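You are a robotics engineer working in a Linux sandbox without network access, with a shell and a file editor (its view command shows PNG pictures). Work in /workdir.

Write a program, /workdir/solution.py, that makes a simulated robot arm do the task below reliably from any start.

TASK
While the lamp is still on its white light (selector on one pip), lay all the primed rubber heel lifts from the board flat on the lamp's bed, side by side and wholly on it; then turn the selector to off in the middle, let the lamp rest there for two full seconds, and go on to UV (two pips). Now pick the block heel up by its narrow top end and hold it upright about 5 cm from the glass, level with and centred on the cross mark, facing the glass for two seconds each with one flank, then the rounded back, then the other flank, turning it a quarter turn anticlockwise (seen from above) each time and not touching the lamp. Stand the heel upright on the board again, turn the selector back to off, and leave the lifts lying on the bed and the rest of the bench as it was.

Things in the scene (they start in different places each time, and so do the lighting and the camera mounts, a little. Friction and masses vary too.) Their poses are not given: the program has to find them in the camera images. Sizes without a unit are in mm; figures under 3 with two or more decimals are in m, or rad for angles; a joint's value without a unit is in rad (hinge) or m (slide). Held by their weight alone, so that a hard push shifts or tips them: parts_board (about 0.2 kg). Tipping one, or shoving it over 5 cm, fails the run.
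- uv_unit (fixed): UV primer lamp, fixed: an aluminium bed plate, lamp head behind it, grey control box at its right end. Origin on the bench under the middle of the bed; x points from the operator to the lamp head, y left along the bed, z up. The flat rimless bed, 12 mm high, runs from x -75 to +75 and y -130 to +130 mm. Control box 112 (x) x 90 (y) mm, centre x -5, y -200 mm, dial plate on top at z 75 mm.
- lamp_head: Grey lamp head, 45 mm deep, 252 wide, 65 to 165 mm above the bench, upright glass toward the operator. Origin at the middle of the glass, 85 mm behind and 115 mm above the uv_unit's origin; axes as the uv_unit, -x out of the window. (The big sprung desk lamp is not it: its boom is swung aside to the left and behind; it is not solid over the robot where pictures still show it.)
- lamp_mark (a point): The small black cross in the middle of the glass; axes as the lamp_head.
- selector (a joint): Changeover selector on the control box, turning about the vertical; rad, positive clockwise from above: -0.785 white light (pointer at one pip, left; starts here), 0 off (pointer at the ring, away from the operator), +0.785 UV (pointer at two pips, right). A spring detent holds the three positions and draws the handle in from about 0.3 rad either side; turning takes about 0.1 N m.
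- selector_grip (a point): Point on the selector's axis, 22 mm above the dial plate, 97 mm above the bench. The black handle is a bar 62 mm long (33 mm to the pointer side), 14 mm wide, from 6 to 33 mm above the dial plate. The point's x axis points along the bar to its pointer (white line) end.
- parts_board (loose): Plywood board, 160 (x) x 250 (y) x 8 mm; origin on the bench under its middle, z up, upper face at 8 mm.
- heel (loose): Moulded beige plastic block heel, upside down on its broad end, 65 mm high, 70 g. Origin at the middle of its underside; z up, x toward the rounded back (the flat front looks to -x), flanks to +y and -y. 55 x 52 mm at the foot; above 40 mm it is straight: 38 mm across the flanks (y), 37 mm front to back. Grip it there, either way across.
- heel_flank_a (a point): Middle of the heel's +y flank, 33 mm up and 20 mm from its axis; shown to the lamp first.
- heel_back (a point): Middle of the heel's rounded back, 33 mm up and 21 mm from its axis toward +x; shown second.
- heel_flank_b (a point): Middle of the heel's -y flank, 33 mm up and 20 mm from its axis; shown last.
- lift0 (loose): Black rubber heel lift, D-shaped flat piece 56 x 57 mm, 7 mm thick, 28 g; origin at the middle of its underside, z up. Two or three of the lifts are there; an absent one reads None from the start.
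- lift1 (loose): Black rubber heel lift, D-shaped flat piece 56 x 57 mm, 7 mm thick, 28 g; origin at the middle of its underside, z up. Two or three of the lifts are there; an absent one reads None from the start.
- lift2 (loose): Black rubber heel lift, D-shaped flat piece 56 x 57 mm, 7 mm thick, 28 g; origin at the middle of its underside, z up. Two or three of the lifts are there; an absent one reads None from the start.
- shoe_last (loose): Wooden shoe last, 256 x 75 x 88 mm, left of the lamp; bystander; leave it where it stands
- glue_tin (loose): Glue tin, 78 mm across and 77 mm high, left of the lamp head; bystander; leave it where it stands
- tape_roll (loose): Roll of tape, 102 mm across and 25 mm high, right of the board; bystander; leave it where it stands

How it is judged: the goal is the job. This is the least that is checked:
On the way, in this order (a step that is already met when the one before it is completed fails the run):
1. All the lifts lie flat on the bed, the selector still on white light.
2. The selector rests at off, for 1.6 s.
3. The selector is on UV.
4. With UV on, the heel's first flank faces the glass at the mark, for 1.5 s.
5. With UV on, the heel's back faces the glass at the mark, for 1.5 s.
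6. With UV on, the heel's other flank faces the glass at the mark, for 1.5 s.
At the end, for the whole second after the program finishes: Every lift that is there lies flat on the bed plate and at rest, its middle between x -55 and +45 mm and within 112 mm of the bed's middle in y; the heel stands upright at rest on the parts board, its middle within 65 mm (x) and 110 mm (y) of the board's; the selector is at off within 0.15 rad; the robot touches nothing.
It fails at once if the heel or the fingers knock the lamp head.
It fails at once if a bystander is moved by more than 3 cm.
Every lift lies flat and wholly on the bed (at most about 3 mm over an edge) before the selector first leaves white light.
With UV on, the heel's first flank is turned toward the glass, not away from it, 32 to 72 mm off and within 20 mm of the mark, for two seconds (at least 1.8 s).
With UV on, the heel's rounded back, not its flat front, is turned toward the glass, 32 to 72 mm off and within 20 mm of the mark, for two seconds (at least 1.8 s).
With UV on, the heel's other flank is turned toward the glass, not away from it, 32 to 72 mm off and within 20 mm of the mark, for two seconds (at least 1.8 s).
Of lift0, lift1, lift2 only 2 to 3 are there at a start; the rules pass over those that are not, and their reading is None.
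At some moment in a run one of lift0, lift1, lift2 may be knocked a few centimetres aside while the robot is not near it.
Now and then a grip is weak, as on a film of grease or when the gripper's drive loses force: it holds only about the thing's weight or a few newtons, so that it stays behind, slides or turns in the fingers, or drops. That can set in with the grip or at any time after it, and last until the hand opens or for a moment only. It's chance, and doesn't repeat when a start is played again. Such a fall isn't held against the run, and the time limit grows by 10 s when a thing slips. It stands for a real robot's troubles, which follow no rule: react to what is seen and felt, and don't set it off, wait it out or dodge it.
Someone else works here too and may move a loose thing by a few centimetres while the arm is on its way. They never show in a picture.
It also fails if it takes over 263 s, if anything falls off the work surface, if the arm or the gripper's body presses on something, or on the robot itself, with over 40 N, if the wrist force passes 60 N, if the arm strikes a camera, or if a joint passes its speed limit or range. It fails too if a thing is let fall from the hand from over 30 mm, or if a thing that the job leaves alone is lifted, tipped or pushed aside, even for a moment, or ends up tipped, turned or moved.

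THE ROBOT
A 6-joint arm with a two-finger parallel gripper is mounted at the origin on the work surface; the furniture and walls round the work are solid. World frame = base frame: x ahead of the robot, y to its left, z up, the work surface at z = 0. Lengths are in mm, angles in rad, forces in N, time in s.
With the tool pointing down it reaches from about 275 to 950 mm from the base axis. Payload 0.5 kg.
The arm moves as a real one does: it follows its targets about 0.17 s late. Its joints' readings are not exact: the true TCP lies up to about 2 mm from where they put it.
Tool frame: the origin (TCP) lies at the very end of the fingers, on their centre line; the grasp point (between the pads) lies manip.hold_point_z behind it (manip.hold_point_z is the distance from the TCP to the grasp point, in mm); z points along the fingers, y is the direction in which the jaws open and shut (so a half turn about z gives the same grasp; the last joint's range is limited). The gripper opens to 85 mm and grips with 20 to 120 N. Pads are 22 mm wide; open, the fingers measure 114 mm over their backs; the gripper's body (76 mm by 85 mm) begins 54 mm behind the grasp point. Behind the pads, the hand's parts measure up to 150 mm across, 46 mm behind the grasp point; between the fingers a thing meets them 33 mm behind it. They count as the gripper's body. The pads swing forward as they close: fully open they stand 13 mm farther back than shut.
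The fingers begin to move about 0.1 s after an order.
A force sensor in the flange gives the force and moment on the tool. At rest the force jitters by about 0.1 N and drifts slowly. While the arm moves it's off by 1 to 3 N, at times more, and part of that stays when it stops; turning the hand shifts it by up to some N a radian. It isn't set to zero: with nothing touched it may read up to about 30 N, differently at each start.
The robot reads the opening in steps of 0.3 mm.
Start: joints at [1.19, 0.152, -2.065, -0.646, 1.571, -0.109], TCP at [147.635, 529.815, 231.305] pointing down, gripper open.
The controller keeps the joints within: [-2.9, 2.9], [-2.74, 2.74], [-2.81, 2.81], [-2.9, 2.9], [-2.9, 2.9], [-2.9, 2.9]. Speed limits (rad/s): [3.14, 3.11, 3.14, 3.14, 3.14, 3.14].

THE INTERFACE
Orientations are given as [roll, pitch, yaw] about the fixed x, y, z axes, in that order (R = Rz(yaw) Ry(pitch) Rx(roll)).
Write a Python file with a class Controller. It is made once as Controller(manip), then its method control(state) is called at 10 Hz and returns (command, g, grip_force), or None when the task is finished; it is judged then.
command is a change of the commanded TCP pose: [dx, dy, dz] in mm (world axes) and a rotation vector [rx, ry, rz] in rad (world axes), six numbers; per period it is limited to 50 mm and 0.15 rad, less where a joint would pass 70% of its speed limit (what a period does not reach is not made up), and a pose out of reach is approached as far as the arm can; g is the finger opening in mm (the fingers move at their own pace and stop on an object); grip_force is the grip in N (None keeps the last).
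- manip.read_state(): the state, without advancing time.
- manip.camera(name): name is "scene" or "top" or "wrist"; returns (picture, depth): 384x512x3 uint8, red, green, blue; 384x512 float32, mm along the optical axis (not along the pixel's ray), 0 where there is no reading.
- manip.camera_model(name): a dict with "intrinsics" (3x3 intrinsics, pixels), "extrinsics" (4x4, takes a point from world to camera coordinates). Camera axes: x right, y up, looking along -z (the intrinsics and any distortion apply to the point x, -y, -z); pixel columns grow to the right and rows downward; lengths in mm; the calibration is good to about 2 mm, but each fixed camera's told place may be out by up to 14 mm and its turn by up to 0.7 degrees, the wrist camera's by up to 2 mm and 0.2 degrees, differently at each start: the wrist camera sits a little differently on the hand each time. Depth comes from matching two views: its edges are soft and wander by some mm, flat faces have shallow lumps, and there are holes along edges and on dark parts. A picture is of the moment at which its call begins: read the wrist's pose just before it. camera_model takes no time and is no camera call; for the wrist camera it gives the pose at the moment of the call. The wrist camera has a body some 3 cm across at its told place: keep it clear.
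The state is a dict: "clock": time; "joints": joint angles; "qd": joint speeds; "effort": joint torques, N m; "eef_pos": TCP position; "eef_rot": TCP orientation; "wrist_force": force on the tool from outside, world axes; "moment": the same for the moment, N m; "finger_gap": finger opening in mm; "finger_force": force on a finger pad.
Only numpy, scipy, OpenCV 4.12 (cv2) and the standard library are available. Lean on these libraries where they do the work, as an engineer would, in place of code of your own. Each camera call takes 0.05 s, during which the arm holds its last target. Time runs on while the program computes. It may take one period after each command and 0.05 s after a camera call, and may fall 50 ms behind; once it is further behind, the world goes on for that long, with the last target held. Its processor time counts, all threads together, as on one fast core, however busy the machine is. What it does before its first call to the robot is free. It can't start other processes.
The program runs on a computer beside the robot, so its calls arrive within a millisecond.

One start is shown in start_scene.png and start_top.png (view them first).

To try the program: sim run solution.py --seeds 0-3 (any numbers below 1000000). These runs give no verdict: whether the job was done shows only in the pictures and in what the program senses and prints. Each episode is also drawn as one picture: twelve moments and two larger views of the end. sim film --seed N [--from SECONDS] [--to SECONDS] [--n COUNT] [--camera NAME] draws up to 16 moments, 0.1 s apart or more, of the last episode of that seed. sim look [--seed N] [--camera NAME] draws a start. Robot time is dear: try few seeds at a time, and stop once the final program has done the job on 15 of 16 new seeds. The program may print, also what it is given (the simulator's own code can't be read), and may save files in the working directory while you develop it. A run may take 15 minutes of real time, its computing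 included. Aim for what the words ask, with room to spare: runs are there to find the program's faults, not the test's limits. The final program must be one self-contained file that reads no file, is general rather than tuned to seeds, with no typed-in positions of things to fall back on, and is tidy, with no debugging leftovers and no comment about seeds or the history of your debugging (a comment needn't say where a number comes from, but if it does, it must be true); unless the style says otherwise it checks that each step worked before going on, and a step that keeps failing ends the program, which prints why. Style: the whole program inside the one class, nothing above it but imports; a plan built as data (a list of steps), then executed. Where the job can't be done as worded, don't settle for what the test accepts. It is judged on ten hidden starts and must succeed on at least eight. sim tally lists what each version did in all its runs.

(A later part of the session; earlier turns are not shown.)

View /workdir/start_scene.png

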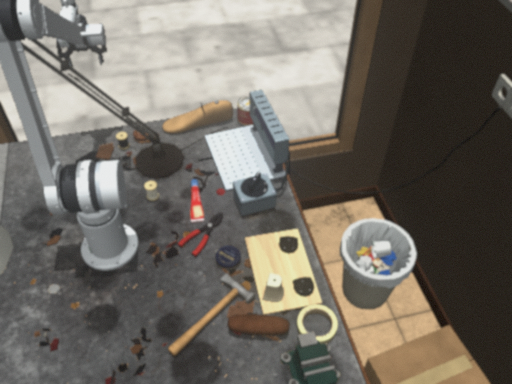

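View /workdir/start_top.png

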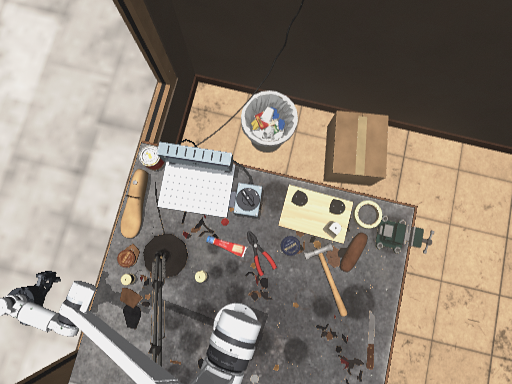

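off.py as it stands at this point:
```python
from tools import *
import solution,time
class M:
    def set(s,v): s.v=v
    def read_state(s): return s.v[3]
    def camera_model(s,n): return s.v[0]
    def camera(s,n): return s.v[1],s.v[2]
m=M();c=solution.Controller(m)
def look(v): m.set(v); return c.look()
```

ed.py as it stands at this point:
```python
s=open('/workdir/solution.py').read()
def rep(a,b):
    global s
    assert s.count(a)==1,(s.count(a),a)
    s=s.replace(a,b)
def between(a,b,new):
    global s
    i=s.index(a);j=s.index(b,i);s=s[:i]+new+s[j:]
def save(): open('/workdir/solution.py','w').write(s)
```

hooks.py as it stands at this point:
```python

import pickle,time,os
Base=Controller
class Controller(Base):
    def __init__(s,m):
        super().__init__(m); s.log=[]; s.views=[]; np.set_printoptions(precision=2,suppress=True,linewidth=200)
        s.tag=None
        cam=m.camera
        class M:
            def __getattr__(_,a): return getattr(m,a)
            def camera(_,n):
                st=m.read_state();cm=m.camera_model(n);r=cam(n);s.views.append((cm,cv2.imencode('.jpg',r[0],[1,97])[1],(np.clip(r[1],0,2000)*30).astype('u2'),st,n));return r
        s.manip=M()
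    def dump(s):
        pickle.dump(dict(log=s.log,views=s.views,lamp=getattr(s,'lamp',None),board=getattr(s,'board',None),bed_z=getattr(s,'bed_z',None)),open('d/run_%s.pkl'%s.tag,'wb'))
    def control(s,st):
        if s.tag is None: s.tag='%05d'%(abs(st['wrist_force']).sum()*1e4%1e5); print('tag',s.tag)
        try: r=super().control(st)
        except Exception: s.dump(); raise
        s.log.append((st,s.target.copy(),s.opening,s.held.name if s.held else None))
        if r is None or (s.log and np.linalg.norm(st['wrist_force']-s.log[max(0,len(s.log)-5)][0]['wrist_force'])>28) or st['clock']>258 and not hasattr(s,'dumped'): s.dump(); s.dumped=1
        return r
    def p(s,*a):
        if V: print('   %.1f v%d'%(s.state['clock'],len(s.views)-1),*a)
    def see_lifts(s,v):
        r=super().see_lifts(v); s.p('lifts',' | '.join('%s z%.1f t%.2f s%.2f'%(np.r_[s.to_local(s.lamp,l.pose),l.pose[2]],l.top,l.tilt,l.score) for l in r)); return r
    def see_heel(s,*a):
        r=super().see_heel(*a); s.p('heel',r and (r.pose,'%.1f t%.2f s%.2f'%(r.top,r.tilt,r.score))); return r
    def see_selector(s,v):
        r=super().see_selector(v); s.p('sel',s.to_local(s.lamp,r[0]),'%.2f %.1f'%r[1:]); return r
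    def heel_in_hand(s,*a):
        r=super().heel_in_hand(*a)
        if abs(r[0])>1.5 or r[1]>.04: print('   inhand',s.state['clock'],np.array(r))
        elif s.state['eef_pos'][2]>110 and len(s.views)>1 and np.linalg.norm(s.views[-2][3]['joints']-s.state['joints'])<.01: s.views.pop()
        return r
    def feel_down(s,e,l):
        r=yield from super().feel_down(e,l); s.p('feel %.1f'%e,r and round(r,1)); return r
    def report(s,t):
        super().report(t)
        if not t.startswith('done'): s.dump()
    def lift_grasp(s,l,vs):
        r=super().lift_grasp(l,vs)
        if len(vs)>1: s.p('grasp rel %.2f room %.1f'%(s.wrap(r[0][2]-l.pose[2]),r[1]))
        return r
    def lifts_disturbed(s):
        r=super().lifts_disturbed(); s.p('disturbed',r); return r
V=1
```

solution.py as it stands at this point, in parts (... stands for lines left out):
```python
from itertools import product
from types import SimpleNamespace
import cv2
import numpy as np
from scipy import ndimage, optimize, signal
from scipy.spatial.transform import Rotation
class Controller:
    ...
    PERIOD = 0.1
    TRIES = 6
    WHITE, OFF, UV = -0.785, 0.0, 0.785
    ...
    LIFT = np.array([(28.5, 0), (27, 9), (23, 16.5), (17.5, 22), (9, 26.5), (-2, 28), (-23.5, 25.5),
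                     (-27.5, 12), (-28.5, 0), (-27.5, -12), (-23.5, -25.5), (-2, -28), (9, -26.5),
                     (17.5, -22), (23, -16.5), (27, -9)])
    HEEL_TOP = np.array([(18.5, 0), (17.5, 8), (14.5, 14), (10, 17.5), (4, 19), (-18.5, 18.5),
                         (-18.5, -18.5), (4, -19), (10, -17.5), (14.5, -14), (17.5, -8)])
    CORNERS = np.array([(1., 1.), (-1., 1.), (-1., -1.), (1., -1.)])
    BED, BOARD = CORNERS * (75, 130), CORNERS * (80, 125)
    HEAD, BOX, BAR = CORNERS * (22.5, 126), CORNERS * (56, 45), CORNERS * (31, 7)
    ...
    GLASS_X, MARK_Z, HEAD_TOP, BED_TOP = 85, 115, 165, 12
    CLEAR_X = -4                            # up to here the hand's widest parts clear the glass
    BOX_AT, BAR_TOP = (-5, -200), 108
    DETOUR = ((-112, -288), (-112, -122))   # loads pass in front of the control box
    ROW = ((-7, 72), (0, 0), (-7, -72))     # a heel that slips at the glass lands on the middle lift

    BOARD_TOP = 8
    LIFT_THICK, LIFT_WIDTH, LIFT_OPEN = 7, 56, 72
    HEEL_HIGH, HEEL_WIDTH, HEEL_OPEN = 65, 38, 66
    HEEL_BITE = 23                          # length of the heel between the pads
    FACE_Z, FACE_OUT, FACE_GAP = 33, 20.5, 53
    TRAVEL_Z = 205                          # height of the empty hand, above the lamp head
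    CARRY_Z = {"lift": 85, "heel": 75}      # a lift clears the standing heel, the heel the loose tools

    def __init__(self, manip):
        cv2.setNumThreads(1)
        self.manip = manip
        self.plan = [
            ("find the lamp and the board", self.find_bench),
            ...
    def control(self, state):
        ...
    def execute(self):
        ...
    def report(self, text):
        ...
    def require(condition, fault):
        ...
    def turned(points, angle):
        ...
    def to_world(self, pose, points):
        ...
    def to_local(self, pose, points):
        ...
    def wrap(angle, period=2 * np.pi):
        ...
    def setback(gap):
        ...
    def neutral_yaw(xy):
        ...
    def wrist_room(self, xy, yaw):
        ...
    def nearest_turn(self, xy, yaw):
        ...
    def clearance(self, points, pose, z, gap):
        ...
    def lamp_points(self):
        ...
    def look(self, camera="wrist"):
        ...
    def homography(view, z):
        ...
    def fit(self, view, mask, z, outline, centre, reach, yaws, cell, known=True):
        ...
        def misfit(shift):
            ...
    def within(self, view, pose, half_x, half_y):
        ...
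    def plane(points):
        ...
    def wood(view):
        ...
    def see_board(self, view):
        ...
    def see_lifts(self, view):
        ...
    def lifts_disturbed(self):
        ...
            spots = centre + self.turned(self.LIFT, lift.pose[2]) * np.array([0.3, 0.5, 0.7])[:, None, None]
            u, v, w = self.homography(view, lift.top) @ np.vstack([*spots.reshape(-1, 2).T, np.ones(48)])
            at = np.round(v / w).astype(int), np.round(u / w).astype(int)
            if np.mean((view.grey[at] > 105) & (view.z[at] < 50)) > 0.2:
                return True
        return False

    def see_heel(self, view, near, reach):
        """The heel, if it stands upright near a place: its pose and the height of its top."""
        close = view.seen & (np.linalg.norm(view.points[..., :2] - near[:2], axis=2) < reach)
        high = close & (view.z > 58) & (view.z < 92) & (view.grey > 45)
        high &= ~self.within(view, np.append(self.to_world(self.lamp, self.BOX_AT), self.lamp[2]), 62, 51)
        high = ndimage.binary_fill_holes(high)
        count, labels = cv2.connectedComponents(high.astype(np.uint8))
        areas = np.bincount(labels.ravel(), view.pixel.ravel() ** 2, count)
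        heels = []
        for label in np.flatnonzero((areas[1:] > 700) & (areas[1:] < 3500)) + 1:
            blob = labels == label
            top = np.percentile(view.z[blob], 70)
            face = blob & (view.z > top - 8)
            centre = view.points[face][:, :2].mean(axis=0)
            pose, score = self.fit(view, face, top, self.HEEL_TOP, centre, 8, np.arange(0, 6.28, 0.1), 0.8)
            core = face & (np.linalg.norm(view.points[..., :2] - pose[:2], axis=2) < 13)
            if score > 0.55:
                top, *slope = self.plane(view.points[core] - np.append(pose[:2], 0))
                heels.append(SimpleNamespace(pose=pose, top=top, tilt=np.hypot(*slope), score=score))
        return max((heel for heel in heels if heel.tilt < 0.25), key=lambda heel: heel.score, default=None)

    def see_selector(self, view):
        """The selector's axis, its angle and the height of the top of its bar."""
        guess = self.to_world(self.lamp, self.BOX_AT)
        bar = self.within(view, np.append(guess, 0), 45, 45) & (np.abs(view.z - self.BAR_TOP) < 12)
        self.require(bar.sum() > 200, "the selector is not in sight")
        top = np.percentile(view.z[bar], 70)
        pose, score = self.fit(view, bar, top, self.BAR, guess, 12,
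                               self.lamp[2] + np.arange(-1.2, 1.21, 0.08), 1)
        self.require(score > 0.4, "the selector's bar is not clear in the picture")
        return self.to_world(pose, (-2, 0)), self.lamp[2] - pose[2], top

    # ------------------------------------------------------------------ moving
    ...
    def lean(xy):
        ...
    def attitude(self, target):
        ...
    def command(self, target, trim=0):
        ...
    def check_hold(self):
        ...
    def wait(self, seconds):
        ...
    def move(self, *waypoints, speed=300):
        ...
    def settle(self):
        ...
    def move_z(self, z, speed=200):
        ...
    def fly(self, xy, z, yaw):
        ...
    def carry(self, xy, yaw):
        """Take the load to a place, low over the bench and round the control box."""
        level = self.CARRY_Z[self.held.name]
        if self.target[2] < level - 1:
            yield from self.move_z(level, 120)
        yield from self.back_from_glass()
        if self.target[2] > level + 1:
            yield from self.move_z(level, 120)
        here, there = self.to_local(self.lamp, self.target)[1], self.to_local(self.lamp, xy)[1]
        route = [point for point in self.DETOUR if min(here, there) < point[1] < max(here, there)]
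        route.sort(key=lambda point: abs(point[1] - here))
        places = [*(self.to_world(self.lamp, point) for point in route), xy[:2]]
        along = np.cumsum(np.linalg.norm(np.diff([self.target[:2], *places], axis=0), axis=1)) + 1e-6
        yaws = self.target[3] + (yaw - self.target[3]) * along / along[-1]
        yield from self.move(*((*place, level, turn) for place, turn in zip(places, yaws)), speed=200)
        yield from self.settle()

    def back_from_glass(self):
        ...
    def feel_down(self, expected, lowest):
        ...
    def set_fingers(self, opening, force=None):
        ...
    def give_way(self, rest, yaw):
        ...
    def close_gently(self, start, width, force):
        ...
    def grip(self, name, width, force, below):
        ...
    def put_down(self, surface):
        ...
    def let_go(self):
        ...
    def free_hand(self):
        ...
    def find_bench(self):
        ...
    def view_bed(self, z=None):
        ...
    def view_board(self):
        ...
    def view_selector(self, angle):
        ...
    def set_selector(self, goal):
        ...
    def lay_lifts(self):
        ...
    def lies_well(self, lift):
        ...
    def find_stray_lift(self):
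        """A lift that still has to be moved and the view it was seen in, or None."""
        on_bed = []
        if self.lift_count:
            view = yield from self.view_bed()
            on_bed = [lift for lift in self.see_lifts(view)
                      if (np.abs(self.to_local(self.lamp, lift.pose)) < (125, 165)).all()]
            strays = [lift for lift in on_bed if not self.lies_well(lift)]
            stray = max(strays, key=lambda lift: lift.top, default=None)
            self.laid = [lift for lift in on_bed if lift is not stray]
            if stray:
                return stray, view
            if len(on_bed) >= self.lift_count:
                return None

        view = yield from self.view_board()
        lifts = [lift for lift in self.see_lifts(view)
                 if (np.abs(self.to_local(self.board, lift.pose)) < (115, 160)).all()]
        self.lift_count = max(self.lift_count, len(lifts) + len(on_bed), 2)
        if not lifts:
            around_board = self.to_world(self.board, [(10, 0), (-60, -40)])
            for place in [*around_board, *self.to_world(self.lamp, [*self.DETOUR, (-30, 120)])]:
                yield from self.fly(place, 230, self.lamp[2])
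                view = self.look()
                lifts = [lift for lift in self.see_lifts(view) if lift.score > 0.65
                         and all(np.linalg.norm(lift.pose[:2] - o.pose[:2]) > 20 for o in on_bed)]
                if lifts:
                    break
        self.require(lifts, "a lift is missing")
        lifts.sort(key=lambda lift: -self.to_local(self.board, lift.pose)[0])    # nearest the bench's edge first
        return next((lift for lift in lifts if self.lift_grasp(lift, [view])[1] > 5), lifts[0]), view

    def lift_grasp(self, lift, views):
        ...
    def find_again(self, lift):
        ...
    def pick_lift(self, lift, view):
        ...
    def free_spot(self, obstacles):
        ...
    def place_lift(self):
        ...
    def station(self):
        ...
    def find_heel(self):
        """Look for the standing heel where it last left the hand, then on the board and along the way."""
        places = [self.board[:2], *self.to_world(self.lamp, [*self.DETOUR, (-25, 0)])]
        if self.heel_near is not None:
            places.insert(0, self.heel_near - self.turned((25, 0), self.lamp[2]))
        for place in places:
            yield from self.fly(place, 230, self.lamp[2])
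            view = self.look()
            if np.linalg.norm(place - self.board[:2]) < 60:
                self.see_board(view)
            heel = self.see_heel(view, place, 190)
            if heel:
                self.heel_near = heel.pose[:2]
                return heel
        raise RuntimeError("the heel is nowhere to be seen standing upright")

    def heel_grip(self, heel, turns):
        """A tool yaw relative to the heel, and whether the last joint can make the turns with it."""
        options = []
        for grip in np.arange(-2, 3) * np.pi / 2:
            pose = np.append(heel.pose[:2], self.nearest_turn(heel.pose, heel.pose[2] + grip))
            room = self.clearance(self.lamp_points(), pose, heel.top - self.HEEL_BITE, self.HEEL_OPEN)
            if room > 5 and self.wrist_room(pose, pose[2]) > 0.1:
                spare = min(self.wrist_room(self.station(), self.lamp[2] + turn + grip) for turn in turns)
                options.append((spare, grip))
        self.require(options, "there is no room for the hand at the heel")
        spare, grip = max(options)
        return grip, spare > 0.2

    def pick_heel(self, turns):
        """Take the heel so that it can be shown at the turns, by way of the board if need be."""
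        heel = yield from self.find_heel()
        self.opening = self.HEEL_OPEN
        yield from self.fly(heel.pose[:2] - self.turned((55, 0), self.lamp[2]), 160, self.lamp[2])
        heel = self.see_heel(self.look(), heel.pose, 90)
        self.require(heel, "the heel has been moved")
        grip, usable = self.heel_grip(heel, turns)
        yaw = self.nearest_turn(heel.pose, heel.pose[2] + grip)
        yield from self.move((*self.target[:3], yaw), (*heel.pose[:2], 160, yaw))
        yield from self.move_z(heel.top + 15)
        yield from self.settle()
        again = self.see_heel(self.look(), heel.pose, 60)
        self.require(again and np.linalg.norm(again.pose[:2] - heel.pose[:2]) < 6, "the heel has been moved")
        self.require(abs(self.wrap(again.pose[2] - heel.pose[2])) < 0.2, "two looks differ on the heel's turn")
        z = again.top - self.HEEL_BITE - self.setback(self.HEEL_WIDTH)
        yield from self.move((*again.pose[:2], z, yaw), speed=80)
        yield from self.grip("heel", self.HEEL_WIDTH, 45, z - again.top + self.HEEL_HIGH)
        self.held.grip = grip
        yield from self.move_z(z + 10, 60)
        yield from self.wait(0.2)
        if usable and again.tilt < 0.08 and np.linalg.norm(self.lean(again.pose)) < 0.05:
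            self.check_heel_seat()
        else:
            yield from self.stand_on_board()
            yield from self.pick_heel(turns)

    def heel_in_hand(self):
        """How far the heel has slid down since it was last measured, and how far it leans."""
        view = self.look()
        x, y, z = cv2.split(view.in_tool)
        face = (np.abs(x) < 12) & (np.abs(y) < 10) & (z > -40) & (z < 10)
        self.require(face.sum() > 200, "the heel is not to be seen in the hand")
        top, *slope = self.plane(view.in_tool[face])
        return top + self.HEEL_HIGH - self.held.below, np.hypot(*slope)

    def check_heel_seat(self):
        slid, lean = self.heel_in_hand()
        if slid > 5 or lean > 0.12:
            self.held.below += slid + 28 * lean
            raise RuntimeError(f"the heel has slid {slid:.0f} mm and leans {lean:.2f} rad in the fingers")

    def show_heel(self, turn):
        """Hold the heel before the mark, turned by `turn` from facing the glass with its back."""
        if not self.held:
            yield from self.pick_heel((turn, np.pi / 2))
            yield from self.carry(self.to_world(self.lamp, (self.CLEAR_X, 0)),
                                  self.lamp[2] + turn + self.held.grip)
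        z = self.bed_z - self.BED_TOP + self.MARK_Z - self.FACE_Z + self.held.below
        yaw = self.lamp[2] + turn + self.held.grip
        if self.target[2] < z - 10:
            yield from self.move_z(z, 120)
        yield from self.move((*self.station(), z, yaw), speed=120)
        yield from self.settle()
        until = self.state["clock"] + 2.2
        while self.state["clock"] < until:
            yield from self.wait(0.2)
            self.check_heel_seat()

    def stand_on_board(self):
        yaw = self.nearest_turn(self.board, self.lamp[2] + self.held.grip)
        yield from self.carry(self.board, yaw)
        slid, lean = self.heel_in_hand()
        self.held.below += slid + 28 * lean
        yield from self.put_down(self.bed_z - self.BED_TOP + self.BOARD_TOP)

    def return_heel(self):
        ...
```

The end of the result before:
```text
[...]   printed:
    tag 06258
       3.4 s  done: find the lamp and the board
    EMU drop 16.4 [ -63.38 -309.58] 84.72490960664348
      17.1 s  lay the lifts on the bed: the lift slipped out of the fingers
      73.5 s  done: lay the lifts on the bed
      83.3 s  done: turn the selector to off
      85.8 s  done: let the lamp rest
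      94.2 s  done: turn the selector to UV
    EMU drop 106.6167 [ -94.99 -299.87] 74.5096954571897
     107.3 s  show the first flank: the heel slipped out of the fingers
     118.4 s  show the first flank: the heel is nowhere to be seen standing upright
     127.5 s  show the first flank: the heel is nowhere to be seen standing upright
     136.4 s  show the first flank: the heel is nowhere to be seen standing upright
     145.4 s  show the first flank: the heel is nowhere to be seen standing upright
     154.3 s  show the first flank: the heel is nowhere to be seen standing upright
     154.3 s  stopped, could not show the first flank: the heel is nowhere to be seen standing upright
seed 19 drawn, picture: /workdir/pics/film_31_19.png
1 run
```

```bash
cd /workdir; python3 - <<'E'
from off import *
ims=[]
for t,ts in (('50999',[88,120.5,124]),('06258',[108,112,114])):
    o=load(t)
    for tt in ts:
        V=next(v for v in o['views'] if v[3]['clock']>tt);ims.append(np.hstack([V[1][...,::-1],hcol(V[0],V[2],0,80)]))
cv2.imwrite('m.png',np.vstack([np.hstack(ims[i:i+2]) for i in (0,2,4)]))
E
```

View /workdir/m.png

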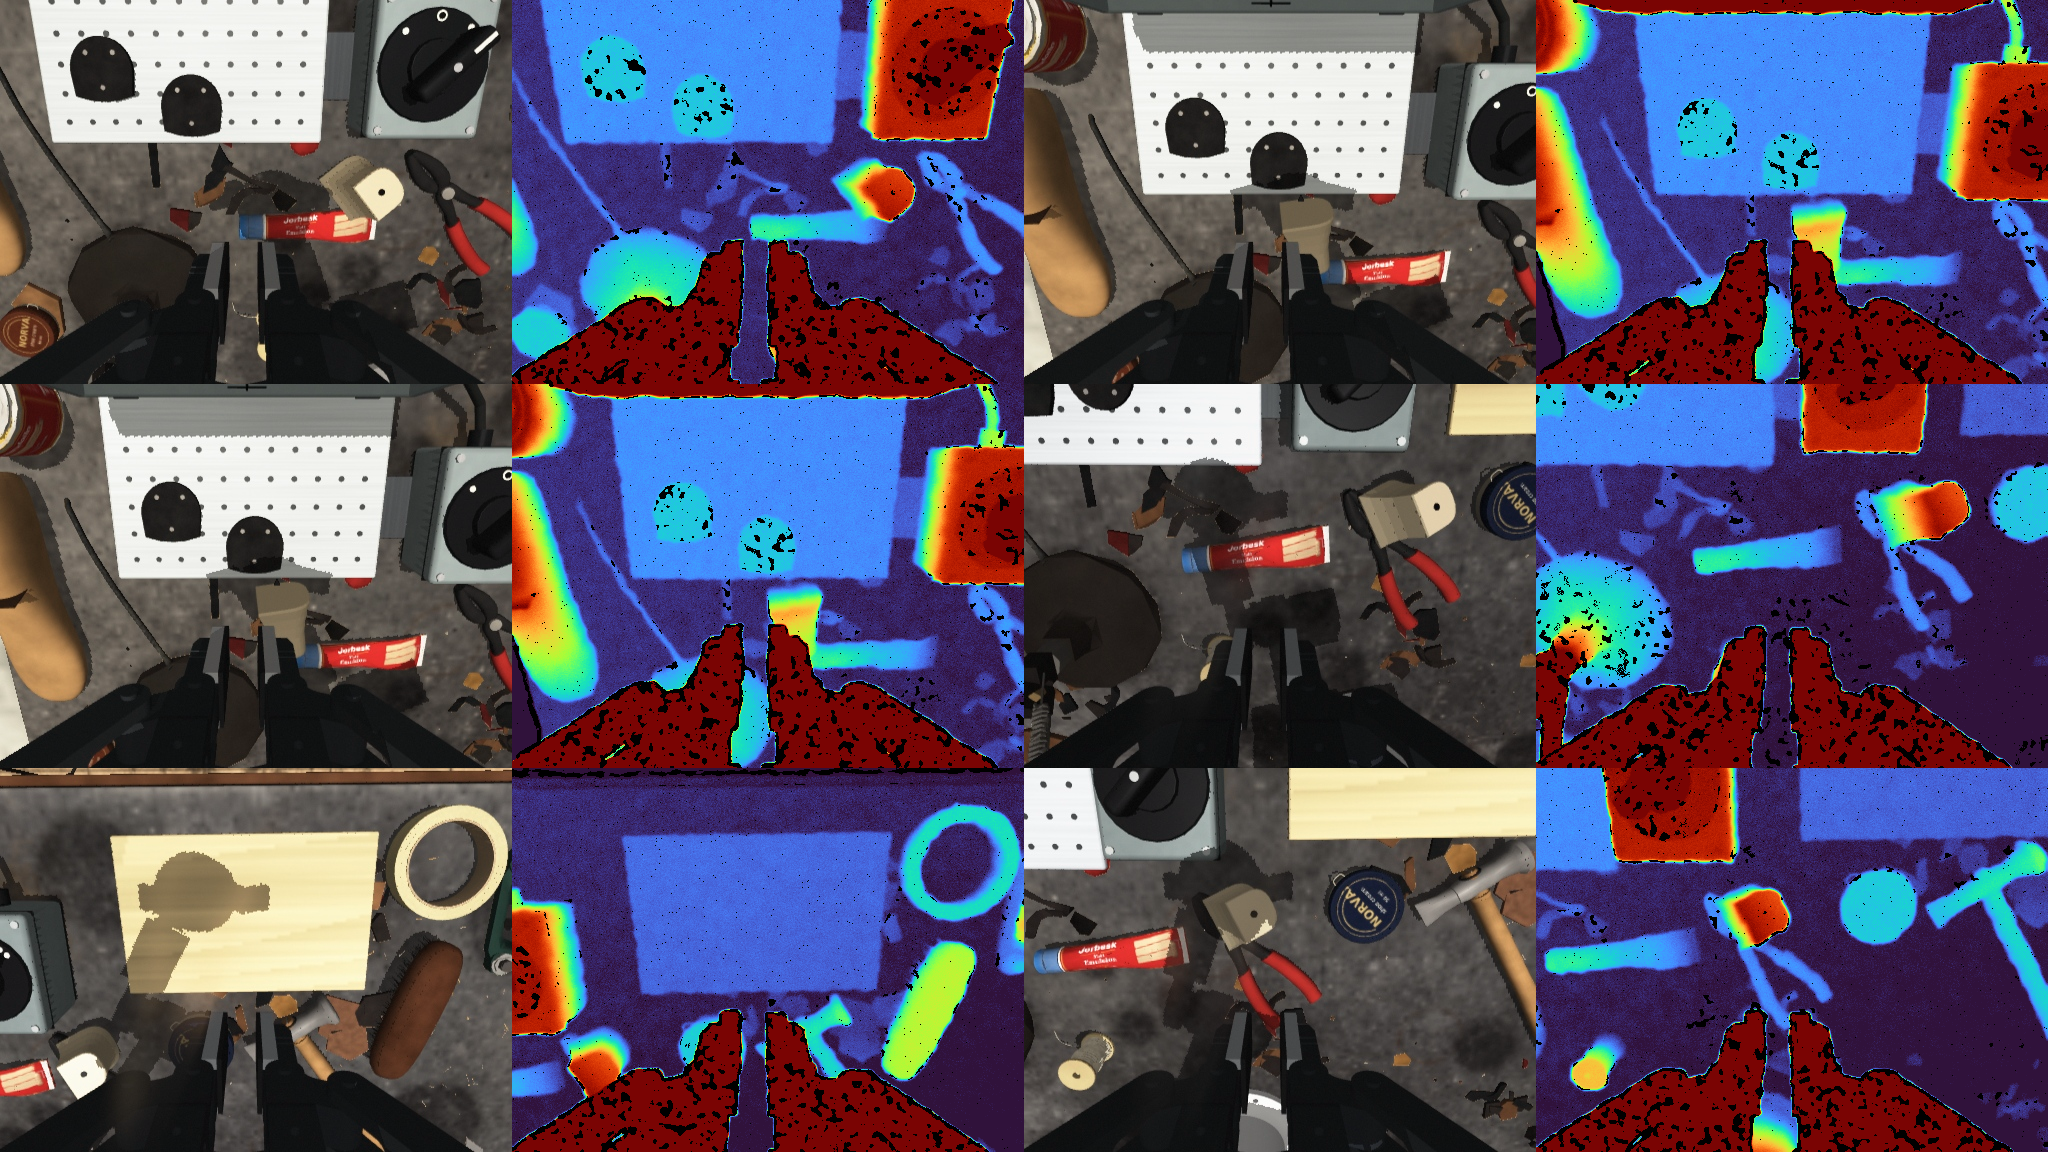

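```bash
cd /workdir; python3 - <<'E'
from ed import *
between("    def see_heel(self","    def see_selector",'''    def see_heel(self, view, near, reach):
        """The heel, if it stands near a place; it is known by the dark hole in its top face."""
        close = view.seen & (np.linalg.norm(view.points[..., :2] - near[:2], axis=2) < reach)
        red, _, blue = cv2.split(view.rgb)
        high = close & (view.z > 45) & (view.z < 100) & (view.grey > 45) & (red > blue)
        high &= ~self.within(view, np.append(self.to_world(self.lamp, self.BOX_AT), self.lamp[2]), 62, 51)
        filled = ndimage.binary_fill_holes(high)
        count, labels = cv2.connectedComponents((filled & (view.grey <= 45)).astype(np.uint8))
        areas = np.bincount(labels.ravel(), view.pixel.ravel() ** 2, count)
        heels = []
        for label in np.flatnonzero((areas[1:] > 5) & (areas[1:] < 60)) + 1:
            hole = np.median(view.points[labels == label], axis=0)
            spread = np.linalg.norm(view.points - hole, axis=2)
            rise, *slope = self.plane(view.points[filled & (spread < 12)] - hole)
            face = np.eye(4)
            face[:3, :3] = Rotation.align_vectors([(-slope[0], -slope[1], 1)], [(0, 0, 1)])[0].as_matrix()
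            face[:3, 3] = hole + (0, 0, rise)
            level = (view.points - face[:3, 3]) @ face[:3, 2]
            from_face = SimpleNamespace(K=view.K, E=view.E @ face, seen=view.seen)
            pose, score = self.fit(from_face, filled & (spread < 45) & (level > -8), 0, self.HEEL_TOP,
                                   (0, 0), 6, np.arange(0, 6.28, 0.1), 0.8)
            waist = face @ (*pose[:2], -self.HEEL_BITE / 2, 1)
            if score > 0.55 and np.hypot(*slope) < 0.7:
                heels.append(SimpleNamespace(pose=np.append(waist[:2], pose[2]), top=face[2, 3], score=score,
                                             slope=np.array(slope), tilt=np.hypot(*slope)))
        return max(heels, key=lambda heel: heel.score, default=None)

''')
rep('''                options.append((spare, grip))
        self.require(options, "there is no room for the hand at the heel")
        spare, grip = max(options)
''','''                uneven = abs(self.turned(heel.slope, -pose[2])[1])
                options.append((spare - 20 * max(uneven, 0.1), spare, grip))
        self.require(options, "there is no room for the hand at the heel")
        _, spare, grip = max(options)
''')
rep('''        if self.heel_near is not None:
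''','''        self.opening = 85
        if self.heel_near is not None:
''')
rep('''        on_bed = []
''','''        on_bed, self.opening = [], 85
''')
rep('''        self.opening = self.HEEL_OPEN
''','''        self.opening = min(85, self.HEEL_OPEN + 40 * heel.tilt)
''')
rep("self.move_z(heel.top + 15)","self.move_z(heel.top + 15 + 20 * heel.tilt)")
rep('''    CARRY_Z = {"lift": 85, "heel": 75}      # a lift clears the standing heel, the heel the loose tools''',
'''    CARRY_GAP = {"lift": 86, "heel": 33}    # a lift clears the standing heel, the heel clears the tools''')
rep("level = self.CARRY_Z[self.held.name]","level = self.CARRY_GAP[self.held.name] + self.held.below")
between("    def heel_in_hand","    def show_heel",'''    def heel_in_hand(self):
        """Measure how the heel hangs: how far it has slid down between the pads and how far it leans."""
        view = self.look()
        x, y, z = cv2.split(view.in_tool)
        face = (np.abs(x) < 12) & (np.abs(y) < 10) & (z > -40) & (z < 10)
        self.require(face.sum() > 200, "the heel is not to be seen in the hand")
        top, *slope = self.plane(view.in_tool[face])
        lean = min(np.hypot(*slope), 0.7)
        self.held.below = top + self.HEEL_HIGH + 25 * lean
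        return top + self.HEEL_BITE + self.setback(self.HEEL_WIDTH), lean

    def check_heel_seat(self):
        slid, lean = self.heel_in_hand()
        self.require(slid < 5 and lean < 0.12,
                     f"the heel has slid {slid:.0f} mm and leans {lean:.2f} rad in the fingers")

''')
rep('''        yield from self.carry(self.board, yaw)
        slid, lean = self.heel_in_hand()
        self.held.below += slid + 28 * lean
''','''        self.heel_in_hand()
        yield from self.carry(self.board, yaw)
        self.heel_in_hand()
''')
save()
E
python3 - <<'E'
from off import *
import time
for f in sorted(glob.glob('d/run_*')):
    o=load(f[6:11]);c.lamp=o['lamp']
    for k,V in enumerate(o['views']):
        if V[4]!='wrist' or V[3]['clock']>135: continue
        v=look(V);t=time.time();h=c.see_heel(v,V[3]['eef_pos'],250)
        if h: print(f,k,V[3]['clock'],V[3]['eef_pos'][2].round(),h.pose,'%.1f t%.2f s%.2f'%(h.top,h.tilt,h.score),round(time.time()-t,2))
E
```

```text
d/run_06258.pkl 3 7.7 109.0 [ 415.254 -356.43     4.812] 74.2 t0.01 s0.61 0.41
d/run_06258.pkl 25 100.9167 90.0 [ 416.295 -361.642    0.049] 74.8 t0.01 s0.88 0.1
d/run_06258.pkl 27 111.5167 230.0 [293.565 -94.854   4.819] 70.8 t0.43 s0.69 0.1
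d/run_06258.pkl 29 115.4167 230.0 [295.989 -99.516   4.891] 71.7 t0.41 s0.86 0.11
d/run_06258.pkl 30 117.0667 230.0 [293.907 -98.313   4.753] 70.7 t0.39 s0.67 0.1
d/run_06258.pkl 32 120.4667 230.0 [293.763 -94.886   4.84 ] 70.6 t0.41 s0.67 0.1
d/run_06258.pkl 34 124.4333 230.0 [296.027 -99.475   4.886] 71.6 t0.39 s0.86 0.1
d/run_06258.pkl 35 126.0833 230.0 [294.845 -95.13    0.22 ] 70.7 t0.39 s0.68 0.1
d/run_06258.pkl 37 129.5333 230.0 [293.671 -94.911   4.837] 70.6 t0.42 s0.67 0.1
d/run_06258.pkl 39 133.4333 230.0 [295.746 -99.546   4.884] 71.6 t0.42 s0.91 0.09
d/run_50999.pkl 2 5.7833 230.0 [ 332.931 -356.715    6.128] 75.3 t0.02 s0.89 0.09
d/run_50999.pkl 3 8.1083 109.0 [ 335.247 -358.743    1.295] 75.5 t0.00 s0.68 0.09
d/run_50999.pkl 7 29.5833 230.0 [ 333.482 -356.675    6.077] 75.1 t0.02 s0.91 0.09
d/run_50999.pkl 8 31.9083 109.0 [ 333.369 -353.075    6.061] 75.4 t0.01 s0.69 0.09
d/run_50999.pkl 17 74.6333 230.0 [ 333.498 -356.78     6.066] 75.1 t0.01 s0.87 0.1
d/run_50999.pkl 18 76.8333 159.0 [ 331.457 -358.594    6.104] 75.8 t0.01 s0.83 0.09
d/run_50999.pkl 19 78.8417 91.0 [ 333.166 -358.506    6.102] 75.7 t0.01 s0.88 0.09
d/run_50999.pkl 21 89.7917 229.0 [325.842  -6.333   5.094] 71.8 t0.24 s0.83 0.08
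d/run_50999.pkl 22 91.6417 160.0 [326.798  -9.021   5.102] 71.9 t0.24 s0.89 0.08
d/run_50999.pkl 23 94.4083 87.0 [325.879 -10.831   5.078] 72.2 t0.25 s0.92 0.08
d/run_50999.pkl 25 108.3917 230.0 [ 373.071 -304.62     6.051] 75.4 t0.03 s0.90 0.09
d/run_50999.pkl 26 110.4917 159.0 [ 372.454 -304.659    6.054] 75.7 t0.01 s0.84 0.09
d/run_50999.pkl 27 112.5583 91.0 [ 373.408 -304.77     6.037] 75.7 t0.00 s0.89 0.1
```

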